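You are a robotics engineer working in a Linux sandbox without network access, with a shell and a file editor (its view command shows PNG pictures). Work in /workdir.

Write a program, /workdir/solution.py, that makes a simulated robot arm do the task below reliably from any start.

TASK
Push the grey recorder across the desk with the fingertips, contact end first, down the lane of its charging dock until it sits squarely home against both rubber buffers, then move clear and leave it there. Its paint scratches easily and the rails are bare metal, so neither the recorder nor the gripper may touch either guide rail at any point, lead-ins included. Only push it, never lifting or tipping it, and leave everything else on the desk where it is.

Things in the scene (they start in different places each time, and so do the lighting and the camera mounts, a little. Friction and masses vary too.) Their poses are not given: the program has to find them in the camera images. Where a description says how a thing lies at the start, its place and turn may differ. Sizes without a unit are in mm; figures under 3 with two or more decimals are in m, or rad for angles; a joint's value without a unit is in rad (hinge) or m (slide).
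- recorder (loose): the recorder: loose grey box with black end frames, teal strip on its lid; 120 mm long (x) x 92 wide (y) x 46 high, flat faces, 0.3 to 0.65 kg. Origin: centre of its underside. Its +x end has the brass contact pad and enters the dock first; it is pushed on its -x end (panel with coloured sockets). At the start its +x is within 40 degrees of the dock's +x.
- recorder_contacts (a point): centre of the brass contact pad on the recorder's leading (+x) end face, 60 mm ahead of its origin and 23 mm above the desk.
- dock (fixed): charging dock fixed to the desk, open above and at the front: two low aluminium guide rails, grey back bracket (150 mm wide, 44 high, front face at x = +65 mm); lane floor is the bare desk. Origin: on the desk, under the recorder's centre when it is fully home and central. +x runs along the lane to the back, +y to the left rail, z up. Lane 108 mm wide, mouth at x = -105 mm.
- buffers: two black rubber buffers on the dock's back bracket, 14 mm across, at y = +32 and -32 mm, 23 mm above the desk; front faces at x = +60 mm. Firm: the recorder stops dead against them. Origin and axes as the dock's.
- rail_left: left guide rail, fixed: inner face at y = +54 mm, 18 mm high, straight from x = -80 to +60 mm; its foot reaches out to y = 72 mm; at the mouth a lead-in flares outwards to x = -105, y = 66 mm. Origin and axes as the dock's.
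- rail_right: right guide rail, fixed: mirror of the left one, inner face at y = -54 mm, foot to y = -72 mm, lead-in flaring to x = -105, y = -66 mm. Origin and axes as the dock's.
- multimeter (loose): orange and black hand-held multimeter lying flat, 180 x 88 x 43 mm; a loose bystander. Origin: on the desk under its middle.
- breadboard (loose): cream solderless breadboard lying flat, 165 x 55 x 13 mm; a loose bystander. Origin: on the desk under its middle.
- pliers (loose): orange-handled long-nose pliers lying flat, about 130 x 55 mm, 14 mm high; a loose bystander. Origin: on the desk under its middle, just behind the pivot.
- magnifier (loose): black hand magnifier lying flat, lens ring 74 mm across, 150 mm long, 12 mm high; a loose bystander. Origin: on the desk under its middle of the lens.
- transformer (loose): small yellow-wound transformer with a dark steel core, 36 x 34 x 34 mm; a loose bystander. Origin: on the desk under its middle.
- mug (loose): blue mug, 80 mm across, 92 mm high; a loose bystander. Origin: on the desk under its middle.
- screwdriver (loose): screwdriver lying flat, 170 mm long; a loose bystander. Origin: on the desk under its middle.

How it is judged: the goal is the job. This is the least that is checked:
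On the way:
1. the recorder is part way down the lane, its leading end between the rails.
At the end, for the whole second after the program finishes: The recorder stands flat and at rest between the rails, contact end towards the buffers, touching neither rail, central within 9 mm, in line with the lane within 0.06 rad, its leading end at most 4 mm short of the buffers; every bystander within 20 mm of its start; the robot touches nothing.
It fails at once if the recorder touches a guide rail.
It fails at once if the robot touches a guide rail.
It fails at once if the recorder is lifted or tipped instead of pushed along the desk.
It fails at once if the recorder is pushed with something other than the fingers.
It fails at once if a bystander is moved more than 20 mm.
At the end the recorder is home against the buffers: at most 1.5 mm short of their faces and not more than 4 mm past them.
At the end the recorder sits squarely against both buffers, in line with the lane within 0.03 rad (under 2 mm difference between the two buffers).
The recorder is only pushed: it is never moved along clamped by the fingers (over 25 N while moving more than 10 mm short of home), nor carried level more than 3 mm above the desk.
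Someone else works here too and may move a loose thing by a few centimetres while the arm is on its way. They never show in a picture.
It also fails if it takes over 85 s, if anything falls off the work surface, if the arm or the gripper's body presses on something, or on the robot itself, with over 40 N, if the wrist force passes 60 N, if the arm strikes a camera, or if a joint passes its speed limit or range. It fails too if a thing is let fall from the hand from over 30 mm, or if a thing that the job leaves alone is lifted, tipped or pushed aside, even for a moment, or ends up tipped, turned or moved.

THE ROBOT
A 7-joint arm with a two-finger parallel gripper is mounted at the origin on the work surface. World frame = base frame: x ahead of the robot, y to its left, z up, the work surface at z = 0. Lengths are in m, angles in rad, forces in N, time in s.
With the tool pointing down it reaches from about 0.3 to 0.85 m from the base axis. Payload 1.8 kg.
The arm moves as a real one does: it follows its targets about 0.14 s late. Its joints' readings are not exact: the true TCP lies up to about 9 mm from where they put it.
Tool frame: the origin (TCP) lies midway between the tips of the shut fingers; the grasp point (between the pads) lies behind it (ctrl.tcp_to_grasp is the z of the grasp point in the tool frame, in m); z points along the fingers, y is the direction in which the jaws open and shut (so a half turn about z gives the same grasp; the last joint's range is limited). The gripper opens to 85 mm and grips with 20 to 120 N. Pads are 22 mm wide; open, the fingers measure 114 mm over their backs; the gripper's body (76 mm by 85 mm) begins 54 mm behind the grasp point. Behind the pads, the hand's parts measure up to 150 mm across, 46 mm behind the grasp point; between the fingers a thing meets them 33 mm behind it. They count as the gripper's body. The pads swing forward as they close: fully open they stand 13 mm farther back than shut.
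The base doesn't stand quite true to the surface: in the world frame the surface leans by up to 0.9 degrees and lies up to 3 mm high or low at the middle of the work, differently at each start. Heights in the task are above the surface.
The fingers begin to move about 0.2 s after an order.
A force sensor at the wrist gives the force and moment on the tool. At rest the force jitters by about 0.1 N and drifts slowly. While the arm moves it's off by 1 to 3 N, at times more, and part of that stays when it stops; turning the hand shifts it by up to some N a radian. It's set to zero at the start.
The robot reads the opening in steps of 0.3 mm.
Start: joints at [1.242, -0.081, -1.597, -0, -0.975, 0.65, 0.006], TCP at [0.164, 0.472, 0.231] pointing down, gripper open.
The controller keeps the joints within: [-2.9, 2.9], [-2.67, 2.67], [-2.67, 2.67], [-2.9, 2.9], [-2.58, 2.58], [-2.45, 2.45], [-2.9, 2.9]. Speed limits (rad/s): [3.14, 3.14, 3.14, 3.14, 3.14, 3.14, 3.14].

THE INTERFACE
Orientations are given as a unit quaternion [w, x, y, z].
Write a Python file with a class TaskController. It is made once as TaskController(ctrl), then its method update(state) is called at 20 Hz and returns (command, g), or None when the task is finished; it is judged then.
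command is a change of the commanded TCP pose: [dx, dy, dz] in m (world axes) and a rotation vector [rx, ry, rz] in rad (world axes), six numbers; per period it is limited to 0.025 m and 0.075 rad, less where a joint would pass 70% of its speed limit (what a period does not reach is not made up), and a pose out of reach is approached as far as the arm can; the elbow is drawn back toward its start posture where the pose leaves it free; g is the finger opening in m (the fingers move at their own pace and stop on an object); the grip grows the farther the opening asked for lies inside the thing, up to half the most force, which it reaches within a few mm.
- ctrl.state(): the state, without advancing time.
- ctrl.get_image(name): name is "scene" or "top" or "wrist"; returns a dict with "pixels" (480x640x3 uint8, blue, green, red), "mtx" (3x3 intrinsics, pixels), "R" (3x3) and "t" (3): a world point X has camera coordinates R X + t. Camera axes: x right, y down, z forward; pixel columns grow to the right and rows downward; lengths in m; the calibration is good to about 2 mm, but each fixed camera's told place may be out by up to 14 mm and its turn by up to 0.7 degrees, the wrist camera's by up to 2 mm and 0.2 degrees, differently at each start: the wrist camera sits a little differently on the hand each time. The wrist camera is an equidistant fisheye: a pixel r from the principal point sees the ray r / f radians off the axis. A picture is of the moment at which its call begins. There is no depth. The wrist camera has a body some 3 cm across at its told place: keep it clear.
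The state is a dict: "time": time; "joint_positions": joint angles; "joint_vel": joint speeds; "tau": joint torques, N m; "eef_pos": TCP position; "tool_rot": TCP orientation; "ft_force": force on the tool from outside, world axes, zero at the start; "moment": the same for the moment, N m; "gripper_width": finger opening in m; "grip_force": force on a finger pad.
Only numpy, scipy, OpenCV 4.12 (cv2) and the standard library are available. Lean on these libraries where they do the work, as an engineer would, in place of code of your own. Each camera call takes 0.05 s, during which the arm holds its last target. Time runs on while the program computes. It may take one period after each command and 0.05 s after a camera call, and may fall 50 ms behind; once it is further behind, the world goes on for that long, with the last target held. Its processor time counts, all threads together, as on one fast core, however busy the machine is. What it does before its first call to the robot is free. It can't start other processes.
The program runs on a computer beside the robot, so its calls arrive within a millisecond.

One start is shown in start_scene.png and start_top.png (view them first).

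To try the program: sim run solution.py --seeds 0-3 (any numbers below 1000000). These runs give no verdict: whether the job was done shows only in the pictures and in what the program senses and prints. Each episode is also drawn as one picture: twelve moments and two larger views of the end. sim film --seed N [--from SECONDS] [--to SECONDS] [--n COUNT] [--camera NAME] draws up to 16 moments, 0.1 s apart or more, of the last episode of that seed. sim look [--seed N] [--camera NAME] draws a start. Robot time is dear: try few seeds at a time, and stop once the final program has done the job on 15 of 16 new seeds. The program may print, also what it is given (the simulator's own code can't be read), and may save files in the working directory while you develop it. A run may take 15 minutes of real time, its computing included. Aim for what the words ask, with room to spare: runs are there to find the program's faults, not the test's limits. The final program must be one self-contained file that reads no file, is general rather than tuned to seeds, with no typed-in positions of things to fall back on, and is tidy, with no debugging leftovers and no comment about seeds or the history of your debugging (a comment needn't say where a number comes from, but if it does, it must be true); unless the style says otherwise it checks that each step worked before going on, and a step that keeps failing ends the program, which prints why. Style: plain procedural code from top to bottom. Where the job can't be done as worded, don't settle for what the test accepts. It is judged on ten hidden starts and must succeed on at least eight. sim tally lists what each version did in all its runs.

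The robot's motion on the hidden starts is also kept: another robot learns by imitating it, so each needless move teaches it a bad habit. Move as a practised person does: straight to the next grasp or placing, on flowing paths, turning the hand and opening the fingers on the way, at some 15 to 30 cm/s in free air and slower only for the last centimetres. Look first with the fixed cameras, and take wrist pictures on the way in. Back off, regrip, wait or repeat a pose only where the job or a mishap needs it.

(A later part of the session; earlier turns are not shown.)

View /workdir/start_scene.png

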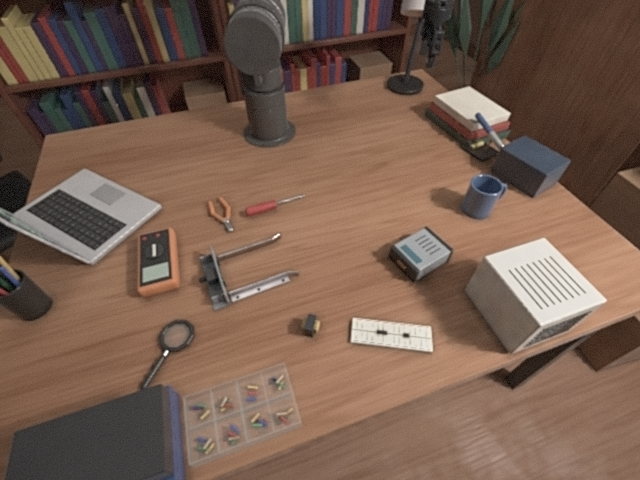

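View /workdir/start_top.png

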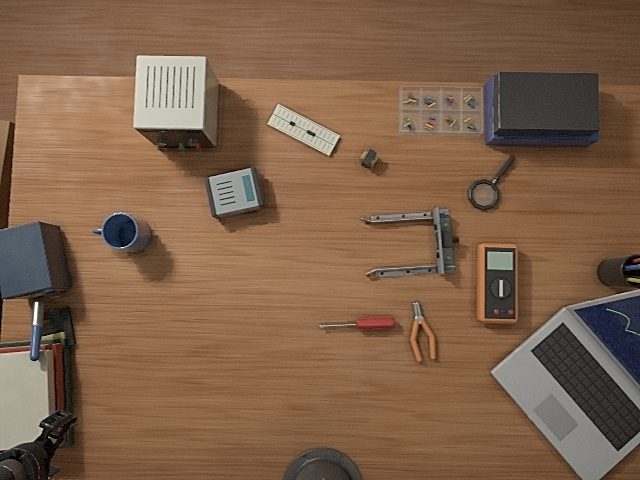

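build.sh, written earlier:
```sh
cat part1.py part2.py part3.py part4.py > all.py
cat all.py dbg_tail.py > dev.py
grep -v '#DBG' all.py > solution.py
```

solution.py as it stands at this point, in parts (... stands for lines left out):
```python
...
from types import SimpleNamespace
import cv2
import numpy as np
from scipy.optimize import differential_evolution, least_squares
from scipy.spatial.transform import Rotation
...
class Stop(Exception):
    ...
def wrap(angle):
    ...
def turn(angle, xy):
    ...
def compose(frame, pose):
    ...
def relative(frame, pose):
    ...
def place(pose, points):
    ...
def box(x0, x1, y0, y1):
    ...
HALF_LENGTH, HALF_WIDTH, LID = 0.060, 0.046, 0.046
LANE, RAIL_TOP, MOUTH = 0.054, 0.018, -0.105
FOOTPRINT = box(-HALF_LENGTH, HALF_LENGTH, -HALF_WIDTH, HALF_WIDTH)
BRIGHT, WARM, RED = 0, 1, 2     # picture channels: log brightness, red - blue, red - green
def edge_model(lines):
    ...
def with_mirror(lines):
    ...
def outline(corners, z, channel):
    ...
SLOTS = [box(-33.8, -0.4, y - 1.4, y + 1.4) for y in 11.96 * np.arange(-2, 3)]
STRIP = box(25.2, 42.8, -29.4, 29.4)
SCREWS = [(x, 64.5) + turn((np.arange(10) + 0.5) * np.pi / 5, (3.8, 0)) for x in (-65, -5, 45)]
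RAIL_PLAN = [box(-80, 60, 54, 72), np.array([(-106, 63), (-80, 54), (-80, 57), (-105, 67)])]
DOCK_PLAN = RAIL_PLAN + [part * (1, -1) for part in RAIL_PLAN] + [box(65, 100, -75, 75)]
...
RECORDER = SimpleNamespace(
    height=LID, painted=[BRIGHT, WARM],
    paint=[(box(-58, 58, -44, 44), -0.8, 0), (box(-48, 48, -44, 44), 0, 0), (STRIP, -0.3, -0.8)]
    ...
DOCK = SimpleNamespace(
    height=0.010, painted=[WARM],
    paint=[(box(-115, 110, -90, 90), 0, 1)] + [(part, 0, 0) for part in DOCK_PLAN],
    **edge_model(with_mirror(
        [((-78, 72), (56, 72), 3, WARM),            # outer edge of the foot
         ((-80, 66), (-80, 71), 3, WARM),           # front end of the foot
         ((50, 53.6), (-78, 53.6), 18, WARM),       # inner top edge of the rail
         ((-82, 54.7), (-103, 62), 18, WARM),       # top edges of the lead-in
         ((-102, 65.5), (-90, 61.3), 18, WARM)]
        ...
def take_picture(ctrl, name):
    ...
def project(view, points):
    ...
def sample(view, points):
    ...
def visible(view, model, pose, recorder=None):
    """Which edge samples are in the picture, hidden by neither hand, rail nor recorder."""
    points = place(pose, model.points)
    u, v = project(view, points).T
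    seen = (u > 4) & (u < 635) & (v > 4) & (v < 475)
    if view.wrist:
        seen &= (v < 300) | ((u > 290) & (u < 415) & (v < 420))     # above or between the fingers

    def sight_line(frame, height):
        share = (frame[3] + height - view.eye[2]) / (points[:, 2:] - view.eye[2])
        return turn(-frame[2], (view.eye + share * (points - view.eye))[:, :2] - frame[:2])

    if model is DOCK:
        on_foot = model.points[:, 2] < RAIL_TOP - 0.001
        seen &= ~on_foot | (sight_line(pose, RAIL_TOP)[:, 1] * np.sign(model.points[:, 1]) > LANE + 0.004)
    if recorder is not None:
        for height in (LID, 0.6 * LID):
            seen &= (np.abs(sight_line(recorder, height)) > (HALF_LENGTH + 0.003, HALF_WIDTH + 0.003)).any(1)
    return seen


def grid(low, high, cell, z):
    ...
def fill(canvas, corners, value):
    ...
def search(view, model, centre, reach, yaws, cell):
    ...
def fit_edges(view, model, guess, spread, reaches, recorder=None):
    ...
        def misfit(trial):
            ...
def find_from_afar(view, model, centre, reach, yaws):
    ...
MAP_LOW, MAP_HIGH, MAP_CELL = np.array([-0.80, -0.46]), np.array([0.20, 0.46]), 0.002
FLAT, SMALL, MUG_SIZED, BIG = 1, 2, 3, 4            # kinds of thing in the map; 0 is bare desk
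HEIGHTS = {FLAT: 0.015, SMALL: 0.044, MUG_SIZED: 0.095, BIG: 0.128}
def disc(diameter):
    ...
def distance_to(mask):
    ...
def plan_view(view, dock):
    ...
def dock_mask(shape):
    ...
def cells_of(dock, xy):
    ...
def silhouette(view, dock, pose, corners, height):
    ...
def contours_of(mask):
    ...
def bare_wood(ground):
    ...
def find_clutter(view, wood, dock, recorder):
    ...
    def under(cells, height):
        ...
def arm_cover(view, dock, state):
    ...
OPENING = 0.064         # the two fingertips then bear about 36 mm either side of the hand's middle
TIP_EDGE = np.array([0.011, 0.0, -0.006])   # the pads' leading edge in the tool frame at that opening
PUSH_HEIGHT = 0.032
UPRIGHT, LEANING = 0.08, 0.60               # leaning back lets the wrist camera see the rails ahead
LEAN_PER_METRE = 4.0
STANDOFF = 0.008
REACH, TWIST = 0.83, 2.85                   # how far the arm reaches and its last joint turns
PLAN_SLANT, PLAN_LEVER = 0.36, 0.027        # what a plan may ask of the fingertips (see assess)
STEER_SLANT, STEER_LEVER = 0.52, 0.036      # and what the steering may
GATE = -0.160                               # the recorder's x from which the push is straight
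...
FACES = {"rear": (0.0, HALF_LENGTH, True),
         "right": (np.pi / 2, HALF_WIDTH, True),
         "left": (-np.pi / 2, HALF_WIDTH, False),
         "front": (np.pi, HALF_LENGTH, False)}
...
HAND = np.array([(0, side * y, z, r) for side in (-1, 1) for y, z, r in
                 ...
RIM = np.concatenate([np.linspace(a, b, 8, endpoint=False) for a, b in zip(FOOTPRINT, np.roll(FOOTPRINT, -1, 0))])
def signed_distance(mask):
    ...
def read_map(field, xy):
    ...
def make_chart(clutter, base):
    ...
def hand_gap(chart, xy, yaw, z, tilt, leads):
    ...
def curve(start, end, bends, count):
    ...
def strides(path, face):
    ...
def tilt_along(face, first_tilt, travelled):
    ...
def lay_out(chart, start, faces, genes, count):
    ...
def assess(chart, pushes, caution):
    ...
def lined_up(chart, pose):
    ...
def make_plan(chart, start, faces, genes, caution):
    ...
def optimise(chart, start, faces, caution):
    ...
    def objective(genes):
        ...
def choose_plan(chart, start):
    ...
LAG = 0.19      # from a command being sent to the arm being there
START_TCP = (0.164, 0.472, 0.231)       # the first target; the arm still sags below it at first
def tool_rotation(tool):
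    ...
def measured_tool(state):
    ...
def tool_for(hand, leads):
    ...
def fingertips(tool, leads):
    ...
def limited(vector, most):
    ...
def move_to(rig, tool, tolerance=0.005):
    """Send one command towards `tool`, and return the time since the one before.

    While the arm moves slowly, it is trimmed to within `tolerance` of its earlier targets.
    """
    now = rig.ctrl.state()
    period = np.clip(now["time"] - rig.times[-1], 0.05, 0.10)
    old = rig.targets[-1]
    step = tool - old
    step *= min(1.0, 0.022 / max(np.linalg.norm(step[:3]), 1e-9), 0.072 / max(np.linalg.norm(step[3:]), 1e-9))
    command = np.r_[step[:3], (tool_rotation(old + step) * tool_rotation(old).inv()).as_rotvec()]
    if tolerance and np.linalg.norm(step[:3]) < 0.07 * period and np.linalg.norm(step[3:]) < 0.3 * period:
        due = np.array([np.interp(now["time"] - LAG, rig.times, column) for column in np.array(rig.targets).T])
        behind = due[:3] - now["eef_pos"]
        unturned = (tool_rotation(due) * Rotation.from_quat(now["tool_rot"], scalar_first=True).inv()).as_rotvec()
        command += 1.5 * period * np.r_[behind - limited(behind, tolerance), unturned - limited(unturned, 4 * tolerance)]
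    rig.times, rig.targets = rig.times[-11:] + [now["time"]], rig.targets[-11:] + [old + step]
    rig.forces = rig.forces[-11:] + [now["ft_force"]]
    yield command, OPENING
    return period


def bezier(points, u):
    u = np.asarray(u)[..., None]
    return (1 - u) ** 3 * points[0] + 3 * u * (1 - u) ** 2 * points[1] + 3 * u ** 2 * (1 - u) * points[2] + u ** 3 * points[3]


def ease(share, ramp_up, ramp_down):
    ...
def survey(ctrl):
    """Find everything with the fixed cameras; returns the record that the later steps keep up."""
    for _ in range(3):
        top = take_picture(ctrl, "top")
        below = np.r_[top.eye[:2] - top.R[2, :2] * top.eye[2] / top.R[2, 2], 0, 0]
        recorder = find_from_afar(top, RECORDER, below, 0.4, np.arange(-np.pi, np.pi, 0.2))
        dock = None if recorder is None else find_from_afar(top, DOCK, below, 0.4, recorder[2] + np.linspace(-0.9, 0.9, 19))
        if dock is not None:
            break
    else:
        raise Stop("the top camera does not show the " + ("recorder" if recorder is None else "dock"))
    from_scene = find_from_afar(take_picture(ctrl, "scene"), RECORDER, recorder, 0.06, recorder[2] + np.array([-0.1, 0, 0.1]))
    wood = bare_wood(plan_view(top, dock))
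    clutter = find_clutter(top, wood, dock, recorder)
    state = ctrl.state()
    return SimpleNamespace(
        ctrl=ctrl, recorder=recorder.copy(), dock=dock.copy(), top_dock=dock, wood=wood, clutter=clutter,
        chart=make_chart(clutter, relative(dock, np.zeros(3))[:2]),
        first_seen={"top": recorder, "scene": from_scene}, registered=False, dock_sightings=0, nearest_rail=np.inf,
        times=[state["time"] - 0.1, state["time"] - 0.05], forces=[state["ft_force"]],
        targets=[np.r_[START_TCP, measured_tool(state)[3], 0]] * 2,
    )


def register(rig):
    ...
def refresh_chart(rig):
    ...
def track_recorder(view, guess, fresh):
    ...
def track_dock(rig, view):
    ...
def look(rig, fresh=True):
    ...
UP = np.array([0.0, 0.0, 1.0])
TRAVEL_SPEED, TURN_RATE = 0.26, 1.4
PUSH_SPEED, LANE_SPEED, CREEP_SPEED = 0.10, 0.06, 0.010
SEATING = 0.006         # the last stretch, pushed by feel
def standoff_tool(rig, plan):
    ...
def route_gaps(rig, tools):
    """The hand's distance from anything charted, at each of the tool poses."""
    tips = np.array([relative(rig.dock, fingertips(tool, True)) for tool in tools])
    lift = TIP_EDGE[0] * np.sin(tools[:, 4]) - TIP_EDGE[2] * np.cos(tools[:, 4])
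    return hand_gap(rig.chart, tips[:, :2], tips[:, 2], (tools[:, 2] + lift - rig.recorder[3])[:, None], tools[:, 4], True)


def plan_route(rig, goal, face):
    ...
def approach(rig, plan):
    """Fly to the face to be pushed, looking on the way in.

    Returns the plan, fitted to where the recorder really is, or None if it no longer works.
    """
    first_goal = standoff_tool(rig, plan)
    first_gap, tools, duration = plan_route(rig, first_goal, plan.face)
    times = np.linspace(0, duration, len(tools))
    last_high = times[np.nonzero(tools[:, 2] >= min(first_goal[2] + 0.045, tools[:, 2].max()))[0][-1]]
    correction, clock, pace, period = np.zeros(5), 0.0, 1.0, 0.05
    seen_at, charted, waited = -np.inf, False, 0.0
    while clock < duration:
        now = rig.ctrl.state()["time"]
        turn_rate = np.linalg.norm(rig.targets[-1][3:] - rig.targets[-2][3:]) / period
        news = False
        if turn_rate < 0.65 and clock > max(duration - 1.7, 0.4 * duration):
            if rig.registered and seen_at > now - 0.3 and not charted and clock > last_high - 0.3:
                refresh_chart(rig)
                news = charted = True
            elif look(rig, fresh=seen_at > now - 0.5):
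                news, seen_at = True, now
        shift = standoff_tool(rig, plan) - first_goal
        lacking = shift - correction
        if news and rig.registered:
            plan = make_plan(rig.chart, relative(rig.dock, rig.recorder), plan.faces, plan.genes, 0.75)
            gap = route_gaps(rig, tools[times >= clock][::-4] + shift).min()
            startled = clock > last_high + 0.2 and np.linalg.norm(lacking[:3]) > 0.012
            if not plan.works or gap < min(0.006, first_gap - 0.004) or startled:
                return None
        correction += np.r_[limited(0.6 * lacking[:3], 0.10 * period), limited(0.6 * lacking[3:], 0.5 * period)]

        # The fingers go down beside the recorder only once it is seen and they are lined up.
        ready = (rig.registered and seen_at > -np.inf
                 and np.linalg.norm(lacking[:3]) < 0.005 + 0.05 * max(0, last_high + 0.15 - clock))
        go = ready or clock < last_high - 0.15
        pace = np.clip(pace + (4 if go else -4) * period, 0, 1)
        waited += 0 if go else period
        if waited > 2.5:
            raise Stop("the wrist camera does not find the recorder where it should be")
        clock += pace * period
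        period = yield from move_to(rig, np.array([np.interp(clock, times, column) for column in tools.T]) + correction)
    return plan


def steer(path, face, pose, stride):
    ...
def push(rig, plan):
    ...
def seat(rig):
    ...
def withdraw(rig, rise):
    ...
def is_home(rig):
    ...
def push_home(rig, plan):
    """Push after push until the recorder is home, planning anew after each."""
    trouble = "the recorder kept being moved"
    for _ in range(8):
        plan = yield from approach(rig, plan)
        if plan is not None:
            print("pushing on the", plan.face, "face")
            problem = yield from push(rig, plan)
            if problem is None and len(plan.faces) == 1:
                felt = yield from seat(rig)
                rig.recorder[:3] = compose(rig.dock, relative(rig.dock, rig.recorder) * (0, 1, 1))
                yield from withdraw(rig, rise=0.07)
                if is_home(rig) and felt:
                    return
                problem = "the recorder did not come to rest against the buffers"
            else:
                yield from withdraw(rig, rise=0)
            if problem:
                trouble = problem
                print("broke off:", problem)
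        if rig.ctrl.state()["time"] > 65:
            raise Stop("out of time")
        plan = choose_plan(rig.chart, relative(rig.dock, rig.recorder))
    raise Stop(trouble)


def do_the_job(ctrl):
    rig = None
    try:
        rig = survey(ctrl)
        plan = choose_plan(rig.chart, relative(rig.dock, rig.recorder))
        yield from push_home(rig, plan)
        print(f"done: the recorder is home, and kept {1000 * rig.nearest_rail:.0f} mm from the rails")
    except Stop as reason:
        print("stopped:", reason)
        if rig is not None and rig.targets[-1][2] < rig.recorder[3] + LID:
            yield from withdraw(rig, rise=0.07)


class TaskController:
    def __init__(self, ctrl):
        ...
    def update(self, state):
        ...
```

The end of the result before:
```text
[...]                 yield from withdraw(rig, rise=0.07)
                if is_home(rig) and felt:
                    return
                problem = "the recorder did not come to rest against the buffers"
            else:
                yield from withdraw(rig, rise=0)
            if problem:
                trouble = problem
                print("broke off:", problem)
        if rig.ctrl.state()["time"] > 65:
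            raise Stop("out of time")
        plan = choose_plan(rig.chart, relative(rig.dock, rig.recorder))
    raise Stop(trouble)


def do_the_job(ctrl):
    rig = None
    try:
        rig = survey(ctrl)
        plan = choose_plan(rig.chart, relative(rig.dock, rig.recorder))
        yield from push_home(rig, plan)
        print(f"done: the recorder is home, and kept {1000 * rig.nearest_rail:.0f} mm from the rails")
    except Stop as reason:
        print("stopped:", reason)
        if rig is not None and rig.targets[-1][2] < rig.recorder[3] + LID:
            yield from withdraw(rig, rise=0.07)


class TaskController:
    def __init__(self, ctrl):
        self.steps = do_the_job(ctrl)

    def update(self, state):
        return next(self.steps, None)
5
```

```bash
cd /workdir; python3 - <<'E'
def rep(s,a,b):
    assert a in s,a
    return s.replace(a,b)
s=open('part4.py').read()
s=rep(s,'''    last_high = times[np.nonzero(tools[:, 2] >= min(first_goal[2] + 0.045, tools[:, 2].max()))[0][-1]]
''','''    good_view = min(first_goal[2] + (0.045 if FACES[plan.face][2] else 0.070), tools[:, 2].max())
    last_high = times[tools[:, 2] >= good_view][-1]
''')
s=rep(s,"rig.registered and seen_at > -np.inf\n","rig.registered and (seen_at > now - 0.45 or clock > last_high + 0.1)\n")
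s=rep(s,'''        command += 1.5 * period * np.r_[behind - limited(behind, tolerance), unturned - limited(unturned, 4 * tolerance)]''','''        command += 1.5 * period * np.r_[behind - limited(behind, tolerance),
                                        unturned - limited(unturned, 4 * tolerance)]''')
s=rep(s,'''    return (1 - u) ** 3 * points[0] + 3 * u * (1 - u) ** 2 * points[1] + 3 * u ** 2 * (1 - u) * points[2] + u ** 3 * points[3]''','''    v = 1 - u
    return v ** 3 * points[0] + 3 * u * v ** 2 * points[1] + 3 * u ** 2 * v * points[2] + u ** 3 * points[3]''')
s=rep(s,'''        dock = None if recorder is None else find_from_afar(top, DOCK, below, 0.4, recorder[2] + np.linspace(-0.9, 0.9, 19))
        if dock is not None:
            break
''','''        if recorder is not None:
            dock = find_from_afar(top, DOCK, below, 0.4, recorder[2] + np.linspace(-0.9, 0.9, 19))
            if dock is not None:
                break
''')
s=rep(s,'''    from_scene = find_from_afar(take_picture(ctrl, "scene"), RECORDER, recorder, 0.06, recorder[2] + np.array([-0.1, 0, 0.1]))''','''    scene = take_picture(ctrl, "scene")
    from_scene = find_from_afar(scene, RECORDER, recorder, 0.06, recorder[2] + np.array([-0.1, 0, 0.1]))''')
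s=rep(s,'''    return hand_gap(rig.chart, tips[:, :2], tips[:, 2], (tools[:, 2] + lift - rig.recorder[3])[:, None], tools[:, 4], True)''','''    heights = tools[:, 2] + lift - rig.recorder[3]
    return hand_gap(rig.chart, tips[:, :2], tips[:, 2], heights[:, None], tools[:, 4], True)''')
open('part4.py','w').write(s)
E
sh build.sh; awk 'length>120' solution.py; grep -nE "DBG|LOG|FITS|SHOTS|phase|first_dock" solution.py; sim run solution.py --seeds 1000-1005
```

```text
seed 1000: ran (16.72 s, 0.33 s of it while the program computed)
  peaks (forces smoothed over 0.04 s; joint_speed as a share of its limit): {'wrist_N': 10.11, 'joint_speed': 0.49}; upsets: ['recorder was moved 30 mm at 1.8 s']
  printed:
    pushing on the right face
    pushing on the rear face
    recorder in the dock: -2.6 mm along, +0.5 mm across, -0.002 rad
    done: the recorder is home, and kept 7 mm from the rails
seed 1001: ran (16.67 s, 0.38 s of it while the program computed)
  peaks (forces smoothed over 0.04 s; joint_speed as a share of its limit): {'wrist_N': 12.4, 'joint_speed': 0.56}; upsets: ['recorder was moved 31 mm at 2.4 s']
  printed:
    pushing on the right face
    pushing on the rear face
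    recorder in the dock: -0.4 mm along, -0.7 mm across, +0.002 rad
    done: the recorder is home, and kept 7 mm from the rails
seed 1002: ran (16.15 s, 0.4 s of it while the program computed)
  peaks (forces smoothed over 0.04 s; joint_speed as a share of its limit): {'wrist_N': 11.51, 'joint_speed': 0.5}
  printed:
    pushing on the right face
    pushing on the rear face
    recorder in the dock: -1.6 mm along, +0.3 mm across, +0.003 rad
    done: the recorder is home, and kept 6 mm from the rails
seed 1003: ran (13.39 s, 0.19 s of it while the program computed)
  peaks (forces smoothed over 0.04 s; joint_speed as a share of its limit): {'wrist_N': 14.93, 'joint_speed': 0.35}; upsets: ['recorder was moved 34 mm at 2.4 s']
  printed:
    pushing on the rear face
    recorder in the dock: -1.0 mm along, +0.4 mm across, +0.003 rad
    done: the recorder is home, and kept 6 mm from the rails
seed 1004: ran (12.77 s, 0.12 s of it while the program computed)
  peaks (forces smoothed over 0.04 s; joint_speed as a share of its limit): {'wrist_N': 12.45, 'joint_speed': 0.36}; upsets: ['recorder was moved 32 mm at 2.3 s']
  printed:
    pushing on the rear face
    recorder in the dock: -0.5 mm along, +0.5 mm across, +0.001 rad
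    done: the recorder is home, and kept 7 mm from the rails
seed 1005: ran (12.77 s, 0.17 s of it while the program computed)
  peaks (forces smoothed over 0.04 s; joint_speed as a share of its limit): {'wrist_N': 14.32, 'joint_speed': 0.36}
  printed:
    pushing on the rear face
    recorder in the dock: -1.0 mm along, -0.1 mm across, -0.000 rad
    done: the recorder is home, and kept 7 mm from the rails
seed 1000 drawn, picture: /workdir/pics/film_19_1000.png
seed 1001 drawn, picture: /workdir/pics/film_19_1001.png
seed 1002 drawn, picture: /workdir/pics/film_19_1002.png
seed 1003 drawn, picture: /workdir/pics/film_19_1003.png
seed 1004 drawn, picture: /workdir/pics/film_19_1004.png
seed 1005 drawn, picture: /workdir/pics/film_19_1005.png
6 run
```

```bash
cd /workdir; python3 - <<'E'
s=open('dev.py').read()
s=s.replace('''                yield from withdraw(rig, rise=0.07)
                if is_home''','''                def both(tag):
                    v = take_picture(rig.ctrl, "wrist"); r = track_recorder(v, rig.recorder, True); d = track_dock(rig, v)
                    t = take_picture(rig.ctrl, "top"); q = find_from_afar(t, RECORDER, rig.top_dock, 0.02, rig.top_dock[2:3])
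                    print(tag, "wrist", relative(d, r) * 1000, "world", relative(rig.dock, r) * 1000, "top", None if q is None else relative(rig.top_dock, q) * 1000, "F", rig.ctrl.state()["ft_force"])
                both("pressed"); both("pressed")
                yield from withdraw(rig, rise=0.07)
                both("after"); both("after")
                if is_home''')
open('dev2.py','w').write(s)
E
sim run dev2.py --seeds 1000 | grep -E "seed|pressed|after|in the dock|peaks"
```

View /workdir/pics/film_19_1000.png

```text
seed 1000: ran (17.3 s, 0.4 s of it while the program computed)
  peaks (forces smoothed over 0.04 s; joint_speed as a share of its limit): {'wrist_N': 11.14, 'joint_speed': 0.49}; upsets: ['recorder was moved 30 mm at 1.8 s']
    pressed wrist [-1.8497  0.6193  0.5978] world [-1.9479  0.5602 -0.0276] top [-0.9674  0.3418  5.4477] F [-4.8364 10.6653  4.3523]
    pressed wrist [-1.9086  0.6542 -0.7921] world [-1.9571  0.5648 -0.4992] top [-1.0269  0.3359  5.1221] F [-5.0415 11.1414  4.3394]
    after wrist [-2.6648  0.6009 -1.8688] world [-2.1794  0.5664 -1.6082] top [-1.0088  0.4254  1.5009] F [-3.9521  0.8114  0.0657]
    after wrist [-2.6536  0.5366 -2.9047] world [-2.1373  0.5187 -2.3781] top [-1.0754  0.4967  0.8438] F [-4.0519  0.5833 -0.3068]
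    recorder in the dock: -2.8 mm along, +0.6 mm across, -0.002 rad
seed 1000 drawn, picture: /workdir/pics/film_20_1000.png
```

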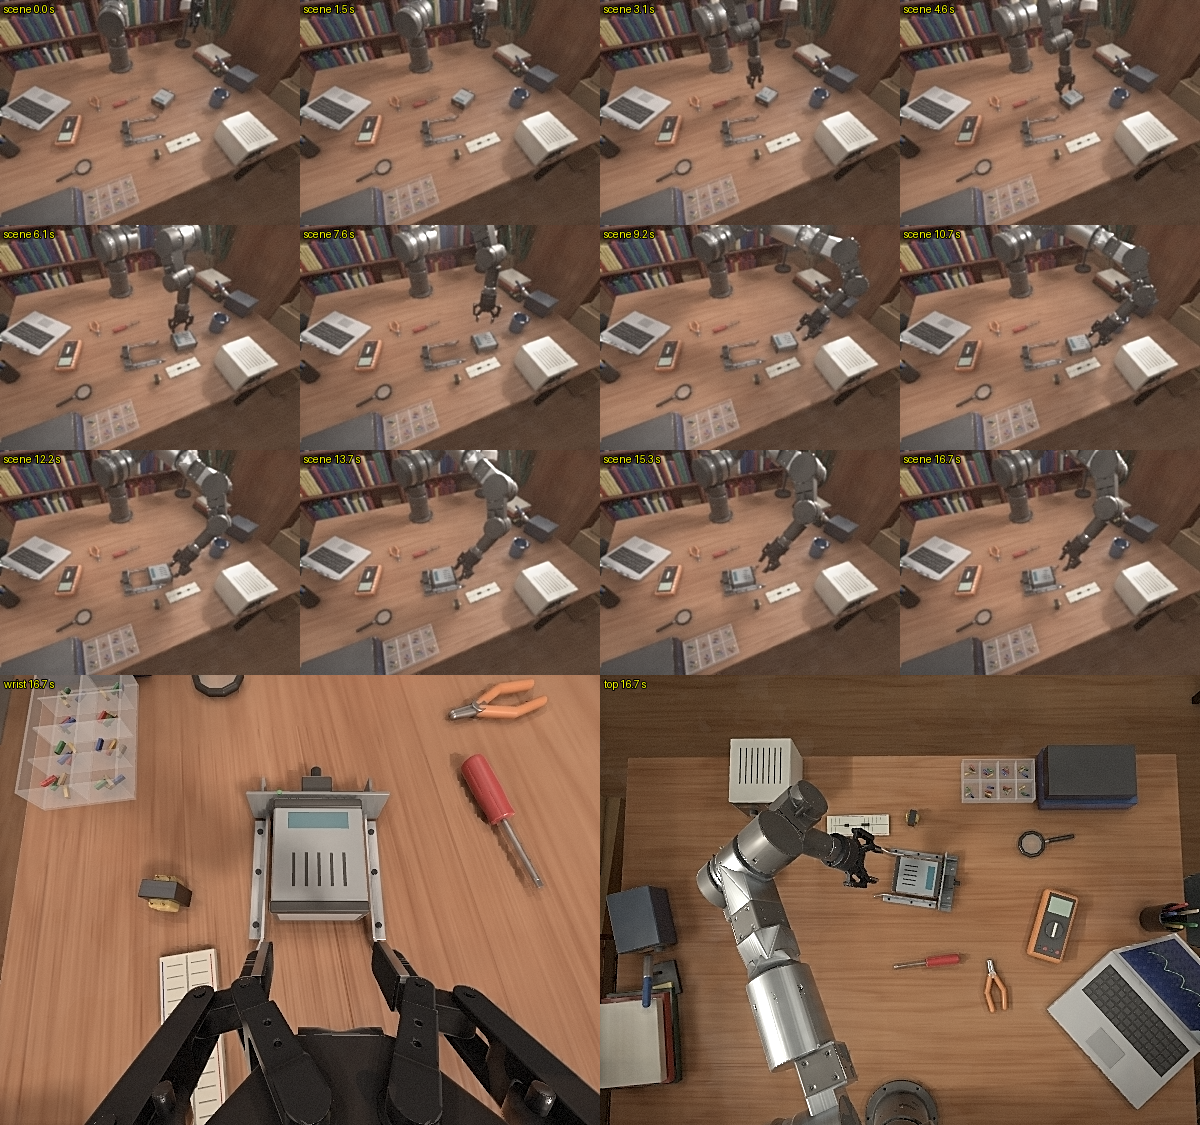

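```bash
cd /workdir; sim run solution.py --seeds 1006-1015 | grep -v drawn
```

```text
seed 1006: ran (12.97 s, 0.17 s of it while the program computed)
  peaks (forces smoothed over 0.04 s; joint_speed as a share of its limit): {'wrist_N': 12.07, 'joint_speed': 0.35}; upsets: ['recorder was moved 27 mm at 2.8 s']
  printed:
    pushing on the rear face
    recorder in the dock: -0.8 mm along, -0.4 mm across, +0.001 rad
    done: the recorder is home, and kept 7 mm from the rails
seed 1007: ran (11.57 s, 0.17 s of it while the program computed)
  peaks (forces smoothed over 0.04 s; joint_speed as a share of its limit): {'wrist_N': 12.94, 'joint_speed': 0.35}; upsets: ['recorder was moved 19 mm at 2.4 s']
  printed:
    pushing on the rear face
    recorder in the dock: -1.9 mm along, -0.0 mm across, -0.000 rad
    done: the recorder is home, and kept 7 mm from the rails
seed 1008: ran (7.21 s, 0.41 s of it while the program computed)
  peaks (forces smoothed over 0.04 s; joint_speed as a share of its limit): {'wrist_N': 2.13, 'joint_speed': 0.35}; upsets: ['recorder was moved 19 mm at 2.5 s']
  printed:
    stopped: the wrist camera does not find the recorder where it should be
seed 1009: ran (12.54 s, 0.14 s of it while the program computed)
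  peaks (forces smoothed over 0.04 s; joint_speed as a share of its limit): {'wrist_N': 12.16, 'joint_speed': 0.35}; upsets: ['recorder was moved 32 mm at 2.6 s']
  printed:
    pushing on the rear face
    recorder in the dock: -0.3 mm along, +0.2 mm across, -0.002 rad
    done: the recorder is home, and kept 6 mm from the rails
seed 1010: ran (7.03 s, 0.33 s of it while the program computed)
  peaks (forces smoothed over 0.04 s; joint_speed as a share of its limit): {'wrist_N': 2.52, 'joint_speed': 0.16}
  printed:
    stopped: the wrist camera does not find the recorder where it should be
seed 1011: ran (12.31 s, 0.11 s of it while the program computed)
  peaks (forces smoothed over 0.04 s; joint_speed as a share of its limit): {'wrist_N': 10.59, 'joint_speed': 0.38}; upsets: ['recorder was moved 32 mm at 2.3 s']
  printed:
    pushing on the rear face
    recorder in the dock: -1.3 mm along, -1.0 mm across, -0.005 rad
    done: the recorder is home, and kept 7 mm from the rails
seed 1012: ran (12.09 s, 0.14 s of it while the program computed)
  peaks (forces smoothed over 0.04 s; joint_speed as a share of its limit): {'wrist_N': 14.11, 'joint_speed': 0.36}
  printed:
    pushing on the rear face
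    recorder in the dock: -2.5 mm along, +0.2 mm across, +0.003 rad
    done: the recorder is home, and kept 6 mm from the rails
seed 1013: ran (12.41 s, 0.16 s of it while the program computed)
  peaks (forces smoothed over 0.04 s; joint_speed as a share of its limit): {'wrist_N': 11.95, 'joint_speed': 0.35}; upsets: ['recorder was moved 30 mm at 2.8 s']
  printed:
    pushing on the rear face
    recorder in the dock: -0.6 mm along, +0.0 mm across, +0.002 rad
    done: the recorder is home, and kept 7 mm from the rails
seed 1014: ran (16.17 s, 0.38 s of it while the program computed)
  peaks (forces smoothed over 0.04 s; joint_speed as a share of its limit): {'wrist_N': 16.88, 'joint_speed': 0.58}
  printed:
    pushing on the left face
    pushing on the rear face
    recorder in the dock: -1.9 mm along, +0.3 mm across, +0.002 rad
    done: the recorder is home, and kept 7 mm from the rails
seed 1015: ran (12.59 s, 0.19 s of it while the program computed)
  peaks (forces smoothed over 0.04 s; joint_speed as a share of its limit): {'wrist_N': 11.83, 'joint_speed': 0.41}; upsets: ['recorder was moved 29 mm at 2.2 s']
  printed:
    pushing on the rear face
    recorder in the dock: -0.8 mm along, -0.7 mm across, -0.002 rad
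    done: the recorder is home, and kept 6 mm from the rails
10 run
```

```bash
cd /workdir; for s in 1008 1010; do sim run dev.py --seeds $s | tail -n +3; python3 an.py - fw | head -14; cp m.png m_$s.png; done; python3 -c "
import cv2,numpy as np
cv2.imwrite('m.png',np.vstack([cv2.imread(f'm_{s}.png')[:960] for s in (1008,1010)]))"
```

View /workdir/m.png

```text
  printed:
    afar 0.84 0.56
    afar 0.95 0.86
    afar 0.76 0.41
    0.29 ('rear',) [-0.2395  0.0558 -0.4383] -> [-0.16  0.    0.  ] tilt 0.60
    route [0.067] 3.87
    afar 0.83 0.6
    register top [ 0.0071  0.0173 -0.0093] offset [-0.0201 -0.0043  0.0035  0.0001]
    plan broke False 0.07618547012980459 False [-0.2258  0.0684 -0.4442]
    3.52 ('left', 'rear') [-0.2258  0.0684 -0.4442] -> [-0.2414  0.0314 -0.4192] tilt 0.08
    route [0.065] 2.87
    stopped: the wrist camera does not find the recorder where it should be
    data/run_2173769.pkl
seed 1008 drawn, picture: /workdir/pics/film_31_1008.png
1 run
3.09 rec True 0.91 166 [  541.1    82.8 -1768.9     0.1]
3.24 rec False 0.82 166 [  541.1    82.8 -1769.1    -0.1]
  printed:
    afar 0.81 0.61
    afar 0.95 0.89
    afar 0.77 0.38
    0.47 ('left', 'rear') [-0.3384  0.2262 -0.0347] -> [-0.2914  0.0069  0.0958] tilt 0.08
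    route [0.033] 3.54
    afar 0.81 0.68
    register top [0.0003 0.     0.0014] offset [ 0.0017 -0.0046 -0.0047 -0.0042]
    pushing on the left face
    4.12 push [-0.3381  0.2277 -0.0369] [ 0.6381  0.2326 -1.3715 -0.0039]
    held [46.   1.4  0. ] [46.   1.4  0. ] j7 0.29
    rail gap 128.7
    7.07 pushed None [-0.292   0.0087  0.0966] 0
    7.22 ('rear',) [-0.292   0.0087  0.0966] -> [-0.16  0.    0.  ] tilt 0.60
    route [0.11] 3.26
    pushing on the rear face
    10.57 push [-0.292   0.0104  0.1001] [ 0.4376  0.1369 -1.2345 -0.0034]
    held [58.  -1.  -1.3] [60.  -0.4  3.4] j7 2.32
    rail gap 6.9
    15.12 pushed None [-0.0055 -0.     -0.0003] 29
    dock error [ 0.0009 -0.0009  0.0022] rec [ 0.4949 -0.1488 -1.3333 -0.0037]
    recorder in the dock: -1.3 mm along, +0.1 mm across, -0.001 rad
    done: the recorder is home, and kept 7 mm from the rails
    data/run_2174825.pkl
seed 1010 drawn, picture: /workdir/pics/film_32_1010.png
1 run
2.27 rec True 0.49 166 [  636.5   233.5 -1364.6    -0.8]
2.37 rec True 0.63 166 [  636.8   232.8 -1368.4    -2.5]
2.47 rec True 0.91 166 [  636.6   232.3 -1372.7    -4.2]
2.62 rec False 0.95 166 [  636.2   232.  -1372.8    -4.3]
2.72 rec False 0.65 166 [  637.4   232.6 -1375.2    -4.1]
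2.72 rec True 0.77 166 [  637.8   232.7 -1373.     -3.9]
2.82 rec False 0.69 166 [  638.1   232.6 -1371.5    -3.7]
2.92 rec False 0.45 166 [  637.8   232.6 -1371.8    -4.2]
2.92 rec True 0.45 166 [  637.8   232.6 -1372.5    -4.3]
3.12 rec False 0.38 166 [  637.3   232.7 -1374.9    -4.5]
3.12 rec True 0.47 166 [  639.6   232.8 -1371.7    -5.5]
3.22 rec False 0.54 150 [  637.5   232.8 -1373.9    -4.6]
3.22 rec True 0.52 150 [  637.4   232.8 -1374.3    -4.7]
3.32 rec True 0.49 133 [  637.6   232.9 -1370.4    -4.8]
```

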